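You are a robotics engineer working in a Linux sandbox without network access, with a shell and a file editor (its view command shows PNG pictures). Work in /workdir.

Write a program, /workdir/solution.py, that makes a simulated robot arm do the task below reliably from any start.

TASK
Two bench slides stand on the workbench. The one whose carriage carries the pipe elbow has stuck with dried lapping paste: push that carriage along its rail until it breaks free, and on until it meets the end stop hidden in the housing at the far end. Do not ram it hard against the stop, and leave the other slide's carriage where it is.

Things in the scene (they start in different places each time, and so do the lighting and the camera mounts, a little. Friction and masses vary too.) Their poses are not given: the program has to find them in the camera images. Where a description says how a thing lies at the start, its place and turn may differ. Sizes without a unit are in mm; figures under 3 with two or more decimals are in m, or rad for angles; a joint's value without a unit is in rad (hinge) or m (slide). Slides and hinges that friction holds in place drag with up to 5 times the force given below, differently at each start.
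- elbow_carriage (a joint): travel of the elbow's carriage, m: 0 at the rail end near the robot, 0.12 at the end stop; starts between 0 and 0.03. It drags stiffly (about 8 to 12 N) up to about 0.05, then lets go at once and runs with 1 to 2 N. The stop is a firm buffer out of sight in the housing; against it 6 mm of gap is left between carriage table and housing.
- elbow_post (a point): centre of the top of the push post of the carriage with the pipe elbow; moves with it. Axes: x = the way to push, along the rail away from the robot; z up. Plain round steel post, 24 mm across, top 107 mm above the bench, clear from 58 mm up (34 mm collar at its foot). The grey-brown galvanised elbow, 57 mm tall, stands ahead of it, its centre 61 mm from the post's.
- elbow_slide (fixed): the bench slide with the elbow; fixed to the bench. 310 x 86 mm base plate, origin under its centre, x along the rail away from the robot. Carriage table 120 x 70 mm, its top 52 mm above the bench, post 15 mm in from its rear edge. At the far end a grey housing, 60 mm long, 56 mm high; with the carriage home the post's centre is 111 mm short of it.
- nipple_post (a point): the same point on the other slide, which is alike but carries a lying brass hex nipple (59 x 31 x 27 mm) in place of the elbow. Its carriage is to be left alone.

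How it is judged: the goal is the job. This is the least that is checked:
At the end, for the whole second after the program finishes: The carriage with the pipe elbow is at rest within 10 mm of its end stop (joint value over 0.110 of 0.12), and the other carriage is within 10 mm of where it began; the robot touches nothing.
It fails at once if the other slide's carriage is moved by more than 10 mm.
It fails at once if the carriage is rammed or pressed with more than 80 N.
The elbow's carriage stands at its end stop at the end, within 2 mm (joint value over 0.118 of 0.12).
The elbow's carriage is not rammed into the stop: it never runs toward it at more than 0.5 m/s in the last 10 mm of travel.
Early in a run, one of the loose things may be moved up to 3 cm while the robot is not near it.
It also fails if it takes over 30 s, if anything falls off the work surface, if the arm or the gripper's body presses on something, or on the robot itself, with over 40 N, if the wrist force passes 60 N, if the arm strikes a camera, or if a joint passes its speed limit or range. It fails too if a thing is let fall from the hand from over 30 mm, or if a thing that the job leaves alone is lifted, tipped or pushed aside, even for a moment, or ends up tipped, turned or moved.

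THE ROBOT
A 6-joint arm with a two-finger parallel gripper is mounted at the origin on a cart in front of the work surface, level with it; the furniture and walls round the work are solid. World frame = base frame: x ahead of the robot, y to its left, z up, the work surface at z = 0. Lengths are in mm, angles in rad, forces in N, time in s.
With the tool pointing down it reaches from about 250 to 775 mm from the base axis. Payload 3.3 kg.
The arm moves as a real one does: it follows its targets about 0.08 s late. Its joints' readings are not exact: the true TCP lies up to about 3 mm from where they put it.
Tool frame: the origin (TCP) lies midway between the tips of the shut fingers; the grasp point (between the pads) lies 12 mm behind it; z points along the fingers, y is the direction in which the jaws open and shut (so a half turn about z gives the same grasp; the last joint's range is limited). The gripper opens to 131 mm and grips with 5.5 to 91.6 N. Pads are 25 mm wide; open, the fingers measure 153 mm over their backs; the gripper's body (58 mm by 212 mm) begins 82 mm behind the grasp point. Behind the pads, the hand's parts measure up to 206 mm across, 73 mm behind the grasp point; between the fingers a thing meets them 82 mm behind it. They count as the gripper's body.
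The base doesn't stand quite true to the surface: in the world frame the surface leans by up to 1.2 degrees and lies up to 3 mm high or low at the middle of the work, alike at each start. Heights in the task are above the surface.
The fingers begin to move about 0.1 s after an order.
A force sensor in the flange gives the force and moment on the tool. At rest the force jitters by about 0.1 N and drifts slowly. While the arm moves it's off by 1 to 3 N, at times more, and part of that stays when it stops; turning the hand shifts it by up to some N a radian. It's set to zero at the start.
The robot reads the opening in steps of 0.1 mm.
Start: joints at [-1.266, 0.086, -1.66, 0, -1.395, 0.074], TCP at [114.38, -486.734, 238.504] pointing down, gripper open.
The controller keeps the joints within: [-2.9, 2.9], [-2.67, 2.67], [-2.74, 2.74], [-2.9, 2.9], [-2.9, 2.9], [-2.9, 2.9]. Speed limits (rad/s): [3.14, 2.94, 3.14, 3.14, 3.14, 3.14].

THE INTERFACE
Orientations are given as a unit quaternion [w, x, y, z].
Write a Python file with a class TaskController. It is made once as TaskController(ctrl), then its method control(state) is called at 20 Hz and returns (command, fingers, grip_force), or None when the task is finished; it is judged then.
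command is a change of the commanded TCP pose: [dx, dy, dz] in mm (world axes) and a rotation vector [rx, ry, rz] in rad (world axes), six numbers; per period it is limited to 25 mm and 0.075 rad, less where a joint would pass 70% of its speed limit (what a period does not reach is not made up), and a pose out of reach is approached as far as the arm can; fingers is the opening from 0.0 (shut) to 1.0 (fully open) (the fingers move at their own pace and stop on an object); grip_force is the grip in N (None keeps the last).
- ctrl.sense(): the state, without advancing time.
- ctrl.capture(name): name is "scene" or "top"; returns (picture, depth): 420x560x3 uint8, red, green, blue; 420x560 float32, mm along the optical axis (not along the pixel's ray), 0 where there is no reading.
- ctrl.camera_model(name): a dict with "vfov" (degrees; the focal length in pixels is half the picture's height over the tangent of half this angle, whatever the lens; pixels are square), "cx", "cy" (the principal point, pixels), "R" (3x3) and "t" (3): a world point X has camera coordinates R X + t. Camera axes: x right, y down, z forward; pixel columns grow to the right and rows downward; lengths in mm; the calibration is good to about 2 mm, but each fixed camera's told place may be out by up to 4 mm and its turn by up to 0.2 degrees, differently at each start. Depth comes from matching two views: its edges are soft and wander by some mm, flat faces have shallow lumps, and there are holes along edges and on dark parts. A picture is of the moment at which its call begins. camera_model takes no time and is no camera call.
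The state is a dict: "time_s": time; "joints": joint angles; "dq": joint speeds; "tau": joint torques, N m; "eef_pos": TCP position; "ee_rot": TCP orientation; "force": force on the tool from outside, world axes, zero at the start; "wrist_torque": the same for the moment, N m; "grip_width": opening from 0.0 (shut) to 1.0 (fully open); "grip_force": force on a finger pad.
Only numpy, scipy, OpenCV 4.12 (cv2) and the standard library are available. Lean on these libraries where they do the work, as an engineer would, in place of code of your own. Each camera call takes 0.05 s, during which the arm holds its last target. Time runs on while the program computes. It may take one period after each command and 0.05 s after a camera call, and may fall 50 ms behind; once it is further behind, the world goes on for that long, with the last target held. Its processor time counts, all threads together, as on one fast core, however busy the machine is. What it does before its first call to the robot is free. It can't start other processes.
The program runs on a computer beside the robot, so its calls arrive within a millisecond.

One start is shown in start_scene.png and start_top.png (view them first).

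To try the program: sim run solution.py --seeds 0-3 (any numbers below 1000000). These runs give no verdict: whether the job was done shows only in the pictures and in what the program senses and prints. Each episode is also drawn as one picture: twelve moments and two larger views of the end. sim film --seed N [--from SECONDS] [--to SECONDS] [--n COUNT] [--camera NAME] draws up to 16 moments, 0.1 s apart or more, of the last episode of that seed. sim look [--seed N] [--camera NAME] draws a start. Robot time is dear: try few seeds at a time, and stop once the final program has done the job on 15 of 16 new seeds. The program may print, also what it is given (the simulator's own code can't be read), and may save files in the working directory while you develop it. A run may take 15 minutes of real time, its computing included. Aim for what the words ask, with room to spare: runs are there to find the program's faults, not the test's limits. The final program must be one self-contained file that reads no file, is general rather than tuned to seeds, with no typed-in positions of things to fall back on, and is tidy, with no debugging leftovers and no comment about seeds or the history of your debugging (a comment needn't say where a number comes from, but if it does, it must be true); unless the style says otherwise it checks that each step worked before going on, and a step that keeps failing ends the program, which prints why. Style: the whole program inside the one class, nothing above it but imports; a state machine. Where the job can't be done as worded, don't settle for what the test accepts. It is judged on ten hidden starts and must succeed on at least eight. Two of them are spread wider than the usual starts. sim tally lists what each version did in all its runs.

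View /workdir/start_scene.png

View /workdir/start_top.png

```bash
cd /workdir; ls -la; sim --help; sim run --help; sim look --help
```

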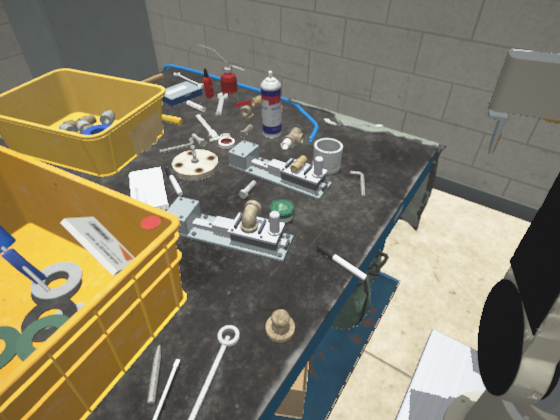

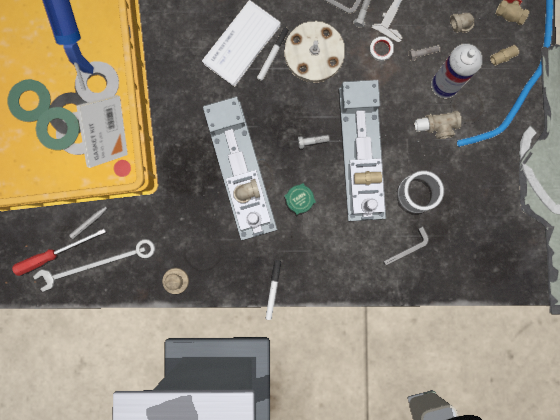

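```text
total 680
drwxr-xr-x  3 agent agent   4096 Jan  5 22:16 .
drwxr-xr-x 23 root  root    4096 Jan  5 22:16 ..
drwxr-xr-x  2 agent agent   4096 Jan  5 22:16 pics
-rw-r--r--  1 agent agent 326072 Jan  1  1970 start_scene.png
-rw-r--r--  1 agent agent 352832 Jan  1  1970 start_top.png
usage: sim [-h] {run,look,film,tally} ...

positional arguments:
  {run,look,film,tally}

options:
  -h, --help            show this help message and exit
usage: sim run [-h] [--seeds SEEDS] [--film] program

positional arguments:
  program

options:
  -h, --help     show this help message and exit
  --seeds SEEDS
  --film
usage: sim look [-h] [--seed SEED] [--camera CAMERA]

options:
  -h, --help       show this help message and exit
  --seed SEED
  --camera CAMERA
```

```bash
cd /workdir; mkdir -p data; cat > grab.py <<'E'
import numpy as np, pickle, os
class TaskController:
    def __init__(s, ctrl): s.c=ctrl
    def control(s, st):
        d={'state':st}
        for n in ('top','scene'):
            d[n]=[s.c.capture(n) for _ in range(4)]; d[n+'_m']=s.c.camera_model(n)
        k=len(os.listdir('data'))
        pickle.dump(d,open('data/%d_%d.pkl'%(k,int(abs(d['top_m']['t'][0])*1000)),'wb'))
        print(k,st,d['top_m'],d['scene_m'])
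        return None
E
sim run grab.py --seeds 0-5; ls data pics; for s in 6 7 8 9; do sim look --seed $s --camera top; done; sim tally; nproc
```

```text
seed 0: ran (1.7 s)
  peaks (forces smoothed over 0.04 s; joint_speed as a share of its limit): {'wrist_N': 0.03, 'joint_speed': 0.0}
  printed:
    3 {'time_s': 0.0, 'joints': array([-1.26601544e+00,  8.65017449e-02, -1.66076673e+00,  1.16960556e-04,
           -1.39519080e+00,  7.39678870e-02]), 'dq': array([ 0.00139758, -0.00077993, -0.00267704, -0.0009658 , -0.00252951,
           -0.00024391]), 'tau': array([ 1.40096494e-01, -2.30059461e+01,  1.89670585e+01, -9.71086688e-01,
           -7.10241704e-02,  2.85333879e-03]), 'eef_pos': array([ 114.34633711, -486.51789345,  238.08125212]), 'ee_rot': array([-2.90889639e-04,  7.83820407e-01, -6.20987423e-01, -3.26274587e-04]), 'force': array([0., 0., 0.]), 'wrist_torque': array([-6.27189659e-05, -8.82475888e-04,  5.33818842e-04]), 'grip_force': 0.0, 'grip_width': 0.9998932764140877} {'vfov': 37.27488746818205, 'cx': 281.68256398180074, 'cy': 215.34936398372054, 'R': array([[ 0.00405686, -0.99974751,  0.02210094],
           [-0.99774009, -0.00552905, -0.06696377],
           [ 0.06706906, -0.02177933, -0.9975106 ]]), 't': array([-225.59040206,  564.77849749, 1361.02475188])} {'vfov': 57.5982486678068, 'cx': 281.17258422343235, 'cy': 205.01458356388653, 'R': array([[-0.88622946, -0.4630302 , -0.01415563],
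           [-0.27804711,  0.55612007, -0.78321151],
           [ 0.37052281, -0.69016918, -0.6215942 ]]), 't': array([354.90688817, 355.47095103, 599.72657392])}
seed 1: ran (1.7 s)
  peaks (forces smoothed over 0.04 s; joint_speed as a share of its limit): {'wrist_N': 0.03, 'joint_speed': 0.0}
  printed:
    0 {'time_s': 0.0, 'joints': array([-1.26600049e+00,  8.65154536e-02, -1.66078759e+00,  1.02071062e-04,
           -1.39518657e+00,  7.40074529e-02]), 'dq': array([-4.93532752e-04,  5.53179275e-04, -2.27369542e-03,  5.85448115e-05,
            2.73287656e-03,  2.14224832e-03]), 'tau': array([ 1.41622388e-01, -2.30151732e+01,  1.89705411e+01, -9.70041712e-01,
           -6.32485534e-02,  6.59136213e-03]), 'eef_pos': array([ 114.34635701, -486.51012909,  238.0654661 ]), 'ee_rot': array([-2.93331175e-04,  7.83813570e-01, -6.20996041e-01, -3.42953195e-04]), 'force': array([0., 0., 0.]), 'wrist_torque': array([0.0102284 , 0.00681854, 0.00385417]), 'grip_force': 0.0, 'grip_width': 0.9998932764140877} {'vfov': 37.27488746818205, 'cx': 281.68256398180074, 'cy': 215.34936398372054, 'R': array([[-0.01945715, -0.9994344 ,  0.02742793],
           [-0.99891457,  0.01827117, -0.04284675],
           [ 0.04232137, -0.02823184, -0.99870509]]), 't': array([-233.24380494,  538.50355538, 1370.09388087])} {'vfov': 57.5982486678068, 'cx': 281.17258422343235, 'cy': 205.01458356388653, 'R': array([[-0.85977255, -0.51066825,  0.00301764],
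           [-0.32188809,  0.53733166, -0.77952726],
           [ 0.39645834, -0.67118748, -0.62636104]]), 't': array([378.97577089, 367.23266833, 599.30628539])}
seed 2: ran (1.7 s)
  peaks (forces smoothed over 0.04 s; joint_speed as a share of its limit): {'wrist_N': 0.03, 'joint_speed': 0.0}
  printed:
    1 {'time_s': 0.0, 'joints': array([-1.26598035e+00,  8.65159656e-02, -1.66077797e+00,  1.15565641e-04,
           -1.39520285e+00,  7.40194536e-02]), 'dq': array([-0.00083456, -0.00115424,  0.00180062,  0.00115905,  0.00140778,
           -0.00225475]), 'tau': array([ 1.40121772e-01, -2.30213757e+01,  1.89667835e+01, -9.71226963e-01,
           -7.03856880e-02, -5.02991472e-03]), 'eef_pos': array([ 114.36006887, -486.50485415,  238.0690157 ]), 'ee_rot': array([-3.00834641e-04,  7.83815361e-01, -6.20993778e-01, -3.42194176e-04]), 'force': array([0., 0., 0.]), 'wrist_torque': array([-0.00015702,  0.00148596,  0.00112055]), 'grip_force': 0.0, 'grip_width': 0.9998932764140877} {'vfov': 37.27488746818205, 'cx': 281.68256398180074, 'cy': 215.34936398372054, 'R': array([[-0.02913143, -0.99944517,  0.01614686],
           [-0.99754886,  0.02804042, -0.06410939],
           [ 0.06362105, -0.01797488, -0.99781224]]), 't': array([-219.78436917,  555.89181097, 1388.33625701])} {'vfov': 57.5982486678068, 'cx': 281.17258422343235, 'cy': 205.01458356388653, 'R': array([[-0.86687737, -0.49844853,  0.00852607],
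           [-0.31878187,  0.54109865, -0.77819687],
           [ 0.38327764, -0.67731921, -0.62796253]]), 't': array([345.33861766, 373.54780942, 603.64170727])}
seed 3: ran (1.7 s)
  peaks (forces smoothed over 0.04 s; joint_speed as a share of its limit): {'wrist_N': 0.03, 'joint_speed': 0.0}
  printed:
    2 {'time_s': 0.0, 'joints': array([-1.26599486e+00,  8.65132741e-02, -1.66079291e+00,  1.13865719e-04,
           -1.39516644e+00,  7.39995711e-02]), 'dq': array([-0.00128493,  0.00143748,  0.00036085,  0.00170342, -0.0007895 ,
           -0.00161255]), 'tau': array([ 1.34232442e-01, -2.30317966e+01,  1.89651982e+01, -9.63332684e-01,
           -6.70652310e-02, -9.70349917e-04]), 'eef_pos': array([ 114.35436394, -486.51275808,  238.06348959]), 'ee_rot': array([-2.93367423e-04,  7.83817125e-01, -6.20991560e-01, -3.32662440e-04]), 'force': array([0., 0., 0.]), 'wrist_torque': array([-0.00805225,  0.0012612 ,  0.00613843]), 'grip_force': 0.0, 'grip_width': 0.9998932764140877} {'vfov': 37.27488746818205, 'cx': 281.68256398180074, 'cy': 215.34936398372054, 'R': array([[-0.01261988, -0.99979019,  0.01613436],
           [-0.99865793,  0.01179174, -0.05043098],
           [ 0.05023015, -0.01674914, -0.99859722]]), 't': array([-227.80635482,  548.75894247, 1390.50464144])} {'vfov': 57.5982486678068, 'cx': 281.17258422343235, 'cy': 205.01458356388653, 'R': array([[-0.85889886, -0.51158172,  0.02401871],
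           [-0.33748213,  0.53007947, -0.7778956 ],
           [ 0.38522534, -0.67623953, -0.62793434]]), 't': array([351.81192186, 381.08088061, 609.53933407])}
seed 4: ran (1.7 s)
  peaks (forces smoothed over 0.04 s; joint_speed as a share of its limit): {'wrist_N': 0.03, 'joint_speed': 0.0}
  printed:
    5 {'time_s': 0.0, 'joints': array([-1.26599696e+00,  8.65160834e-02, -1.66078219e+00,  1.25859951e-04,
           -1.39518345e+00,  7.39985514e-02]), 'dq': array([-0.00026882,  0.00071868, -0.00071628, -0.00104833, -0.00151147,
            0.00040661]), 'tau': array([ 1.38894629e-01, -2.30268353e+01,  1.89651667e+01, -9.68436548e-01,
           -7.66785334e-02, -3.81181329e-03]), 'eef_pos': array([ 114.35680797, -486.51030884,  238.06647792]), 'ee_rot': array([-3.00809949e-04,  7.83816136e-01, -6.20992805e-01, -3.33115151e-04]), 'force': array([0., 0., 0.]), 'wrist_torque': array([ 0.00142841, -0.00267159,  0.01250175]), 'grip_force': 0.0, 'grip_width': 0.9998932764140877} {'vfov': 37.27488746818205, 'cx': 281.68256398180074, 'cy': 215.34936398372054, 'R': array([[-0.03169281, -0.99913409,  0.02695608],
           [-0.99710334,  0.02973974, -0.07000342],
           [ 0.06914113, -0.0290966 , -0.99718248]]), 't': array([-228.1350085 ,  579.60214802, 1352.38771206])} {'vfov': 57.5982486678068, 'cx': 281.17258422343235, 'cy': 205.01458356388653, 'R': array([[-0.86821195, -0.49604637,  0.01208319],
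           [-0.32165692,  0.54410844, -0.77490828],
           [ 0.37781588, -0.67667127, -0.63195819]]), 't': array([367.00848884, 373.72598777, 625.23571312])}
seed 5: ran (1.7 s)
  peaks (forces smoothed over 0.04 s; joint_speed as a share of its limit): {'wrist_N': 0.03, 'joint_speed': 0.0}
  printed:
    4 {'time_s': 0.0, 'joints': array([-1.26599373e+00,  8.65002223e-02, -1.66078608e+00,  9.10543589e-05,
           -1.39518061e+00,  7.39797559e-02]), 'dq': array([ 0.00077317,  0.00295726, -0.00127167, -0.00226846,  0.00059358,
           -0.0002869 ]), 'tau': array([ 1.39590642e-01, -2.30397317e+01,  1.89581188e+01, -9.65193357e-01,
           -7.85670985e-02,  3.31466433e-03]), 'eef_pos': array([ 114.34707291, -486.51377906,  238.07430243]), 'ee_rot': array([-2.82475312e-04,  7.83824870e-01, -6.20981787e-01, -3.36601150e-04]), 'force': array([0., 0., 0.]), 'wrist_torque': array([-0.01203157, -0.00423164, -0.00102646]), 'grip_force': 0.0, 'grip_width': 0.9998932764140877} {'vfov': 37.27488746818205, 'cx': 281.68256398180074, 'cy': 215.34936398372054, 'R': array([[-0.01858019, -0.99956789,  0.0227776 ],
           [-0.99702505,  0.01681883, -0.07522085],
           [ 0.07480525, -0.02410746, -0.99690672]]), 't': array([-228.66230447,  560.1105716 , 1381.52318054])} {'vfov': 57.5982486678068, 'cx': 281.17258422343235, 'cy': 205.01458356388653, 'R': array([[-0.86000506, -0.51027176, -0.00374458],
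           [-0.30268844,  0.51602729, -0.80130864],
           [ 0.41081748, -0.68799605, -0.59823945]]), 't': array([379.643077  , 376.74334773, 592.565458  ])}
6 run
data:
0_233243.pkl
1_219784.pkl
2_227806.pkl
3_225590.pkl
4_228662.pkl
5_228135.pkl

pics:
picture: /workdir/pics/look_1.png
picture: /workdir/pics/look_2.png
picture: /workdir/pics/look_3.png
picture: /workdir/pics/look_4.png
version 1, grab.py: 6 runs, on seeds 0-5; peak wrist force 0 N, highest fall 0 mm, largest shift of a thing to be left alone 0 mm
The program as it stands hasn't run.
4
```

```bash
cd /workdir; cat > v.py <<'E'
import pickle,glob,numpy as np,cv2
ims=[];hs=[]
for f in sorted(glob.glob('data/*.pkl')):
    d=pickle.load(open(f,'rb')); im,dep=d['top'][0]; m=d['top_m']
    fo=210/np.tan(np.radians(m['vfov']/2)); v,u=np.mgrid[:420,:560]
    P=(np.stack([(u-m['cx'])/fo*dep,(v-m['cy'])/fo*dep,dep],-1)-m['t'])@m['R']
    print(-m['R'].T@m['t'], -d['scene_m']['R'].T@d['scene_m']['t'])
    h=cv2.applyColorMap(np.clip((P[...,2]+15)*255/135,0,255).astype('u1'),cv2.COLORMAP_TURBO);h[dep==0]=0
    ims.append(im[...,::-1]);hs.append(h)
L=[cv2.resize(cv2.imread('pics/look_%d.png'%i),(560,420)) for i in (1,2,3)]
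cv2.imwrite('a.png',np.vstack([np.hstack(ims[:3]),np.hstack(ims[3:6]),np.hstack(L)]))
z=lambda a:cv2.resize(a[50:270,170:450],None,fx=3,fy=3,interpolation=cv2.INTER_NEAREST)
cv2.imwrite('b.png',np.vstack([np.hstack([z(ims[i]),z(hs[i])]) for i in (0,1)]))
E
python3 v.py
```

View /workdir/a.png

View /workdir/b.png

```text
[ 475.39653487 -204.27070571 1397.79025877] [206.44081151 398.45203095 660.50636764]
[ 459.79919544 -210.29469287 1424.48561908] [187.08413188 378.86543339 666.81372849]
[ 475.30232572 -210.93962608 1419.90402613] [195.9688451  390.17198534 670.74175307]
[ 473.13468734 -192.7685413  1400.44207773] [191.15423185 380.56087312 656.21943073]
[ 450.85049611 -204.67889114 1424.59011015] [197.09457728 406.99398752 657.80533572]
[ 477.18737814 -205.82479735 1395.30108391] [202.6287259  401.78480977 680.29156092]
```

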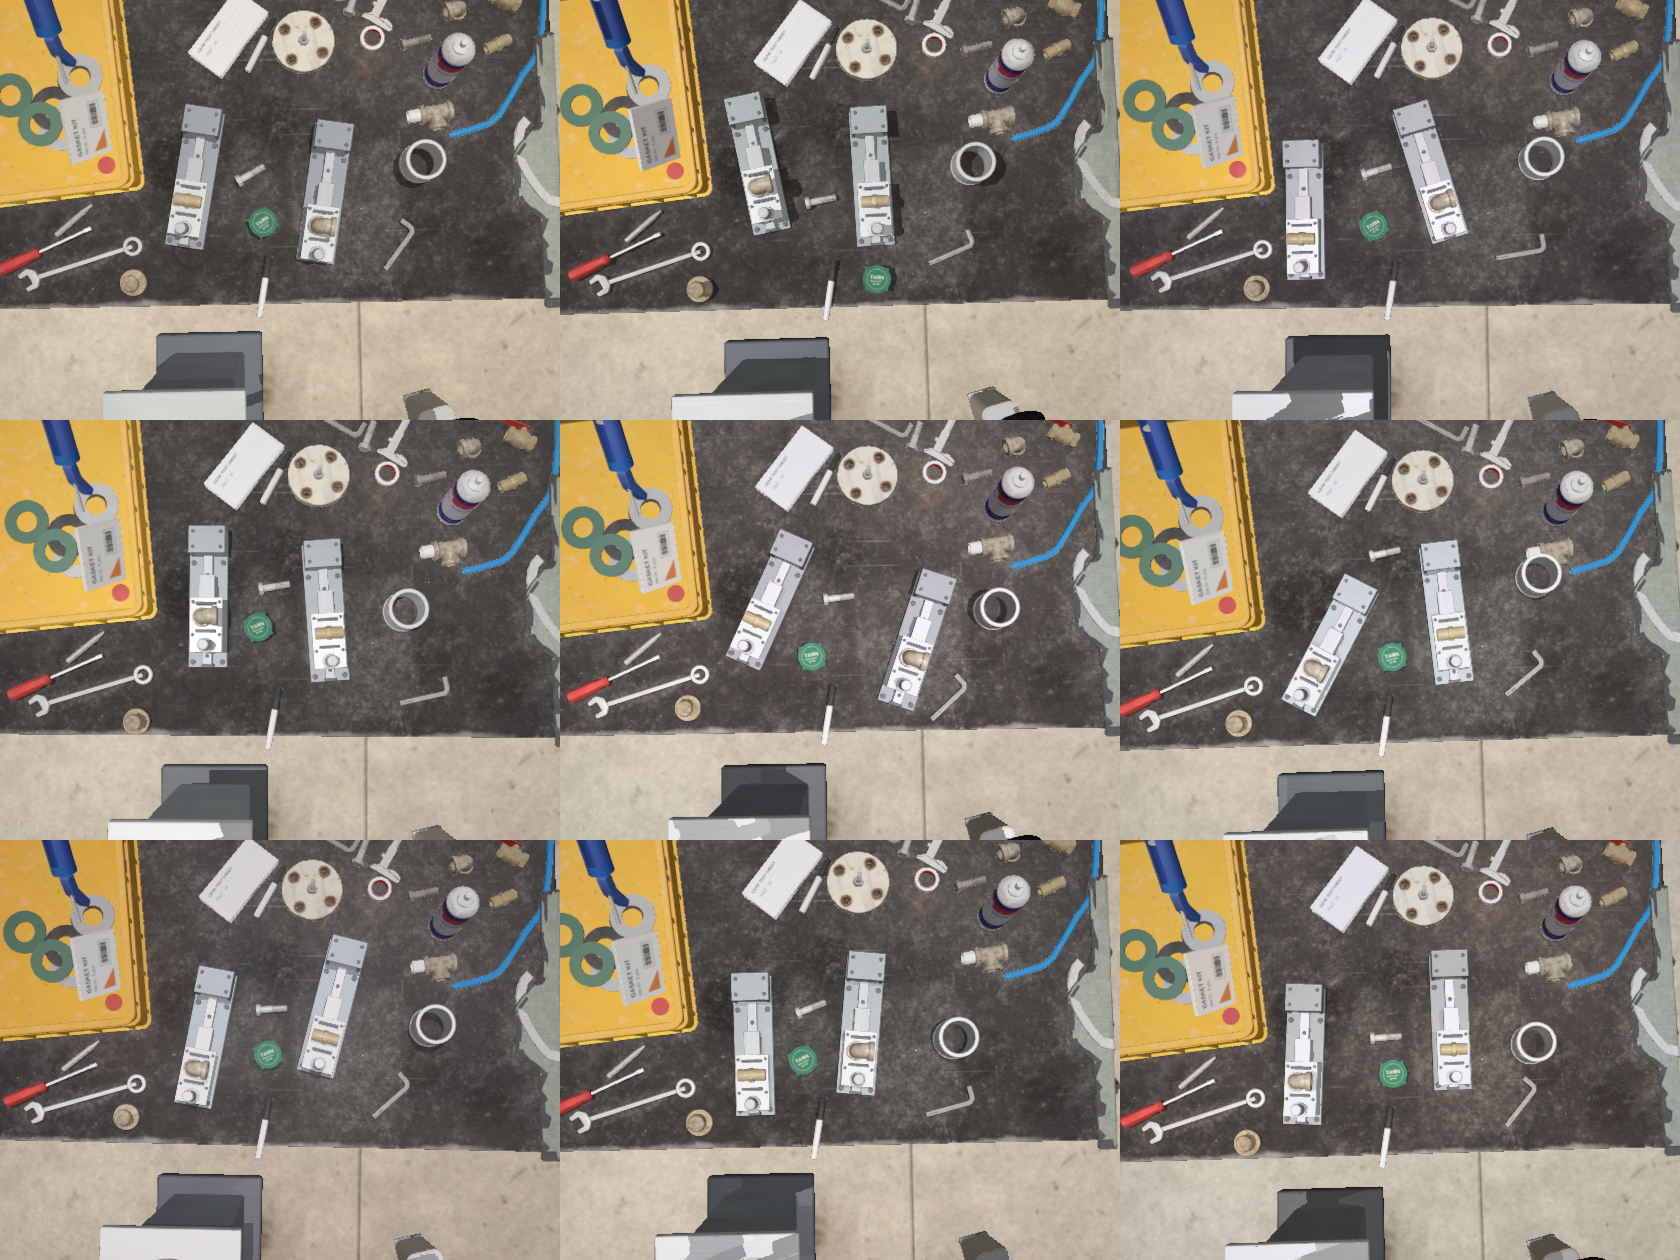

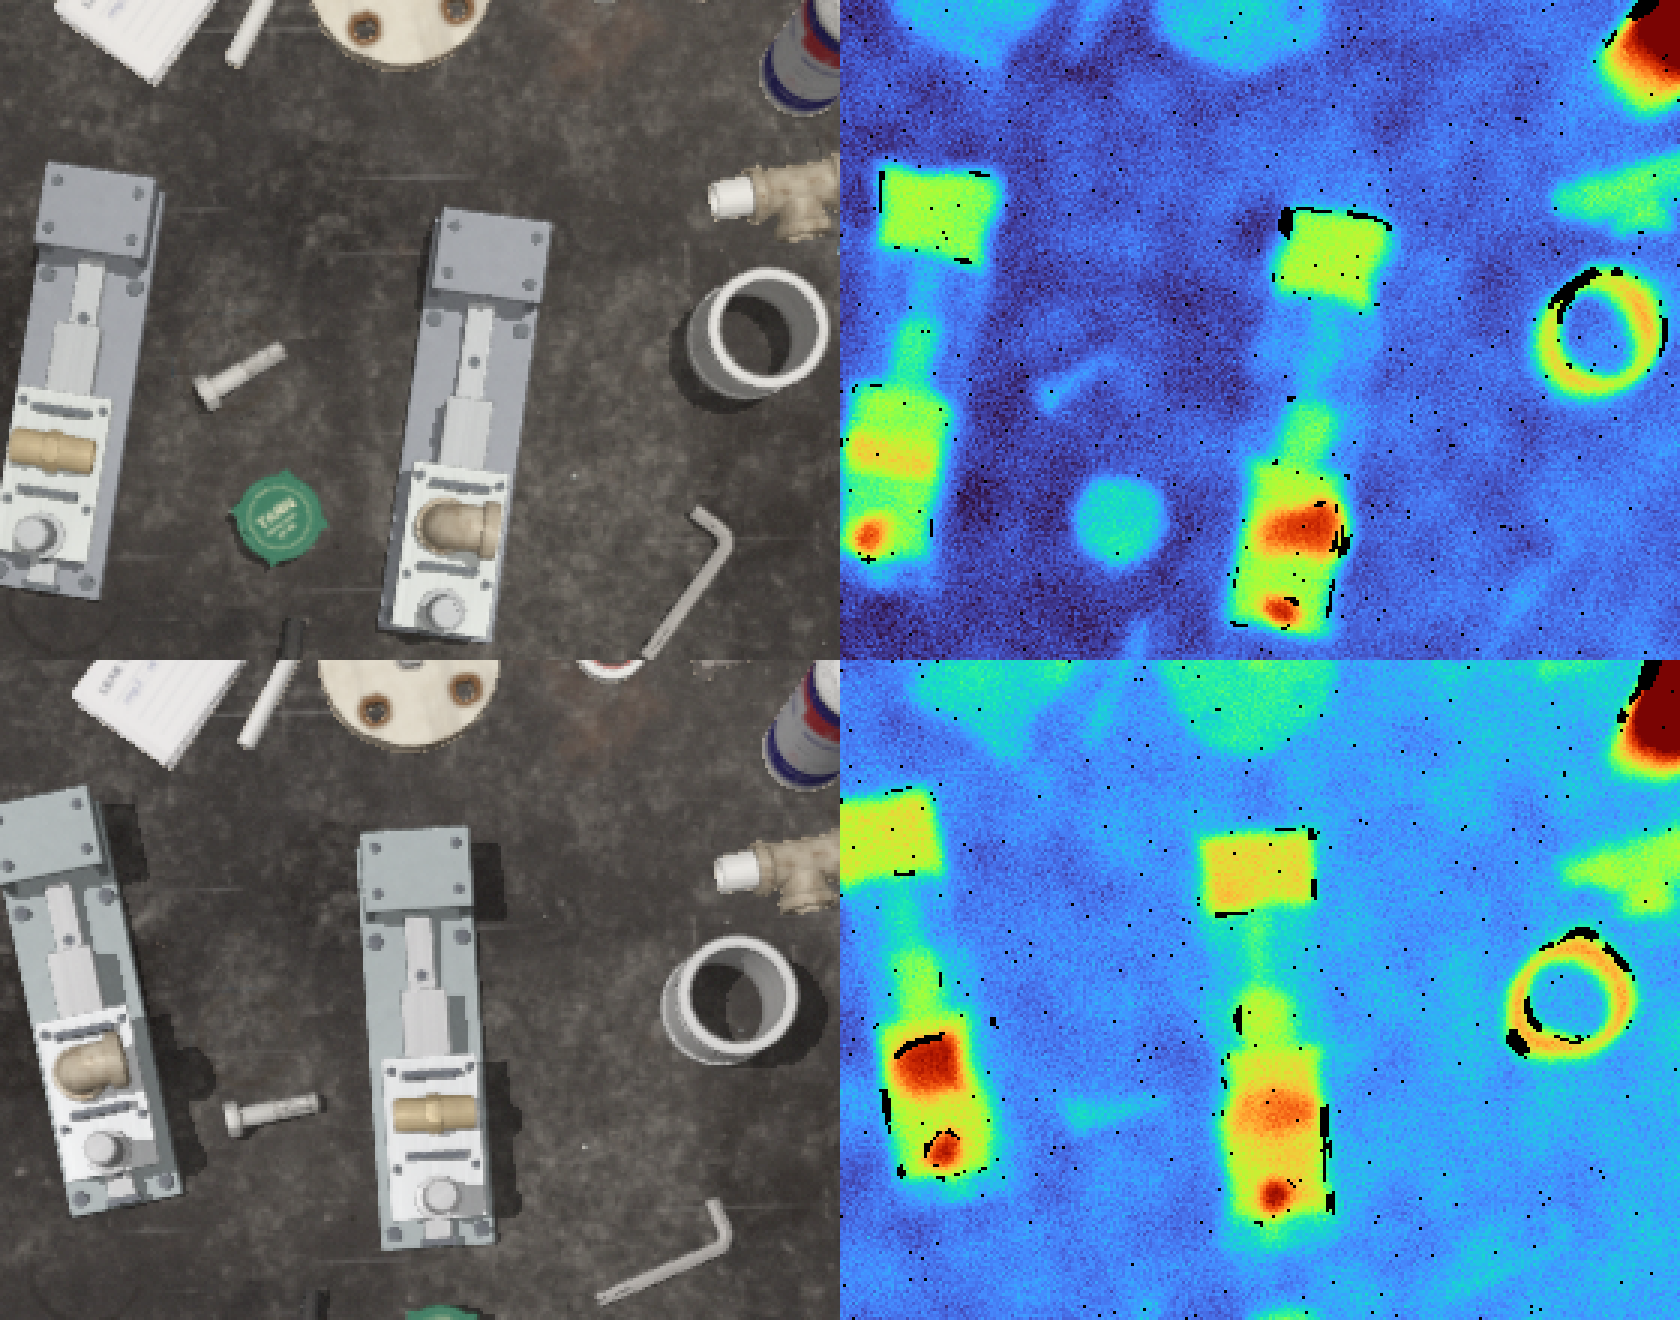

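```bash
cd /workdir; cat > p.py <<'E'
import pickle,glob,numpy as np,cv2,time
from scipy import ndimage,optimize,special
def cloud(dep,m):
    fo=210/np.tan(np.radians(m['vfov']/2)); v,u=np.nonzero(dep>0); d=dep[v,u]
    return (np.stack([(u-m['cx'])/fo*d,(v-m['cy'])/fo*d,d],-1)-m['t'])@m['R']
def proj(P,m):
    fo=210/np.tan(np.radians(m['vfov']/2)); c=P@m['R'].T+m['t']; return c[...,:2]/c[...,2:]*fo+[m['cx'],m['cy']]
def model(a,b,q,load,s=2.5):
    S=lambda d:special.expit(d/s)
    box=lambda c,l,w:S(l/2-abs(a-c))*S(w/2-abs(b))
    p=-136+q;h=0*a
    for m,z in((box(0,310,86),10),(box(-25,250,20),25),(box(125,60,80),56),(box(p+130,50,32),42),(box(p+45,120,70),52),(box(p+61,36,56),load),(S(12-np.hypot(a-p,b)),107)):
        h=h+(z-h)*m
    return h
rows=[]
for f in sorted(glob.glob('data/*.pkl')):
    d=pickle.load(open(f,'rb')); m=d['top_m']; t0=time.time()
    D=np.array([x[1] for x in d['top']]);n=(D>0).sum(0);dep=D.sum(0)/np.maximum(n,1)
    im=np.mean([x[0] for x in d['top']],0).astype('u1')
    P=cloud(dep,m);P=P[(P[:,0]>250)&(P[:,0]<900)&(abs(P[:,1])<600)]
    Q=P[::20];A=np.c_[Q[:,:2]-[500,0],np.ones(len(Q))];k=abs(Q[:,2])<25
    for tol in(10,6,4,4):
        pl=np.linalg.lstsq(A[k],Q[k,2],rcond=None)[0];k=abs(A@pl-Q[:,2])<tol
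    Ps=cloud(d['scene'][0][1],d['scene_m']);Q=Ps[(Ps[:,0]>250)&(Ps[:,0]<900)&(abs(Ps[:,1])<600)];A=np.c_[Q[:,:2]-[500,0],np.ones(len(Q))];k=abs(Q[:,2])<25
    for tol in(10,6,4,4):
        ps=np.linalg.lstsq(A[k],Q[k,2],rcond=None)[0];k=abs(A@ps-Q[:,2])<tol
    print(f,pl.round(4),ps.round(4))
    C=-m['R'].T@m['t'];P=C+(P-C)*C[2]/(C[2]-pl[2]); bench=lambda xy:(xy-[500,0])@pl[:2]
    P[:,2]-=bench(P[:,:2])
    e=[np.arange(250,901,4),np.arange(-600,601,4)]
    N=np.histogram2d(P[:,0],P[:,1],e)[0];H=np.histogram2d(P[:,0],P[:,1],e,weights=P[:,2])[0]/np.maximum(N,1)
    H=np.clip(H[tuple(ndimage.distance_transform_edt(N==0,return_distances=False,return_indices=True))],0,120).astype('f4')
    H=np.pad(H,45);gx,gy=np.mgrid[-45:46,-45:46]*4.;Y=np.radians(np.arange(-60,61,5));sc=[]
    for y in Y:
        a=gx*np.cos(y)+gy*np.sin(y);b=-gx*np.sin(y)+gy*np.cos(y);M=((abs(a)<165)&(abs(b)<55)).astype('f4')
        sc.append(cv2.matchTemplate(H,model(a,b,15,92,4).astype('f4'),cv2.TM_SQDIFF,mask=M)/M.sum())
    sc=np.array(sc);row=[]
    for _ in range(3):
        k,i,j=np.unravel_index(sc.argmin(),sc.shape);s=sc[k,i,j]**.5;sc[:,max(0,i-40):i+40,max(0,j-22):j+22]=1e9
        x=np.array([252+4*i,-598+4*j,Y[k],15,92,0.])
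        loc=lambda x,P:((P[:,:2]-x[:2])@np.array([[np.cos(x[2]),-np.sin(x[2])],[np.sin(x[2]),np.cos(x[2])]])).T
        a,b=loc(x,P);Q=P[(abs(a)<170)&(abs(b)<55)]
        r=optimize.least_squares(lambda x:model(*loc(x,Q),x[3],x[4])+x[5]-Q[:,2],x,loss='soft_l1',f_scale=4,x_scale=[1,1,.01,1,1,1]);x=r.x
        print('  ',round(s,1),x.round(3),np.abs(r.fun).mean().round(2),round(time.time()-t0,2))
        if _<2:
            a,b=np.mgrid[175:-175:-.5,65:-65:-.5];xy=np.stack([x[0]+a*np.cos(x[2])-b*np.sin(x[2]),x[1]+a*np.sin(x[2])+b*np.cos(x[2])],-1)
            uv=proj(np.dstack([xy,bench(xy)+54]),m).astype('f4');o=cv2.remap(im[...,::-1].copy(),uv,None,cv2.INTER_CUBIC)
            pt=lambda a,b:(int((65-b)*2),int((175-a)*2));p=-136+x[3]
            cv2.rectangle(o,pt(95,40),pt(155,-40),(0,0,255));cv2.rectangle(o,pt(p-15,35),pt(p+105,-35),(0,0,255));rows.append(o)
cv2.imwrite('a.png',np.vstack([np.hstack(rows[:6]),np.hstack(rows[6:])]))
E
OMP_NUM_THREADS=1 python3 p.py
```

View /workdir/a.png

```text
data/0_233243.pkl [ 6.2000e-03 -1.7100e-02 -6.5561e+00] [ 0.0111 -0.0144 -8.1056]
   7.2 [ 6.2157e+02 -4.7399e+01 -1.7900e-01  2.2847e+01  6.9735e+01 -1.1000e-02] 3.38 0.16
   8.6 [ 5.83860e+02 -3.40251e+02 -1.76000e-01 -1.70200e+00  9.46030e+01
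 -6.50000e-02] 4.03 0.22
   24.4 [ 8.08185e+02 -3.26228e+02  2.83000e-01 -3.82450e+01  6.06890e+01
 -6.41900e+00] 12.25 0.48
data/1_219784.pkl [ 0.0074 -0.0161  4.9631] [ 0.0118 -0.0135 -8.7879]
   5.6 [ 6.73392e+02 -4.44740e+01  1.81000e-01  1.62480e+01  9.60760e+01
  4.30000e-02] 4.06 0.16
   7.0 [ 6.36322e+02 -3.06834e+02  3.20000e-02  1.64950e+01  7.32300e+01
  1.54600e+00] 4.14 0.21
   26.5 [ 8.02657e+02 -2.96509e+02  7.50000e-02  2.56930e+01  6.04070e+01
 -4.21500e+00] 13.03 0.31
data/2_227806.pkl [ 0.0053 -0.0198 -0.6076] [ 0.0135 -0.0192 -4.9721]
   7.3 [ 5.59873e+02 -1.08250e+01  5.00000e-03  1.11730e+01  7.01910e+01
 -1.24600e+00] 3.91 0.16
   8.7 [ 6.44161e+02 -2.97696e+02  2.81000e-01  4.20000e-01  9.63610e+01
  2.78000e-01] 4.21 0.21
   26.0 [ 8.48060e+02 -1.71763e+02  7.82000e-01 -5.16240e+01  6.44640e+01
 -7.35600e+00] 11.39 0.39
data/3_225590.pkl [ 6.8000e-03 -1.7200e-02  6.9014e+00] [ 0.0098 -0.0147 -4.4446]
   8.3 [ 6.54043e+02 -5.60210e+01 -1.80000e-02  2.31480e+01  1.00921e+02
 -2.76000e-01] 4.97 0.15
   8.8 [ 6.21271e+02 -3.20194e+02  5.60000e-02  2.33210e+01  6.81960e+01
  6.55000e-01] 3.81 0.21
   26.2 [ 673.954 -415.493    0.996  -18.701    8.524   -6.607] 13.66 0.3
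data/4_228662.pkl [ 0.0073 -0.0181  0.872 ] [ 0.0099 -0.0182 -5.8496]
   7.1 [ 6.40254e+02 -7.60800e+01 -4.40000e-01  1.61450e+01  6.89840e+01
 -1.05000e+00] 4.17 0.16
   7.7 [ 5.47803e+02 -4.10118e+02 -3.33000e-01  2.28790e+01  8.75810e+01
  1.08800e+00] 4.73 0.22
   26.1 [ 836.378 -239.681   -0.87   -71.996   63.682   -8.066] 12.47 0.48
data/5_228135.pkl [ 4.40000e-03 -1.70000e-02 -1.47438e+01] [ 0.0084 -0.0182 -3.0514]
   5.9 [ 5.55256e+02 -8.46550e+01 -5.04000e-01  1.60470e+01  9.61740e+01
  1.33000e-01] 3.85 0.16
   7.6 [ 6.23198e+02 -3.45622e+02  8.90000e-02  2.13540e+01  6.91570e+01
  2.90000e-01] 4.32 0.23
   22.9 [ 693.419 -221.291   -1.114  -11.636   61.765   -7.112] 13.19 0.35
```

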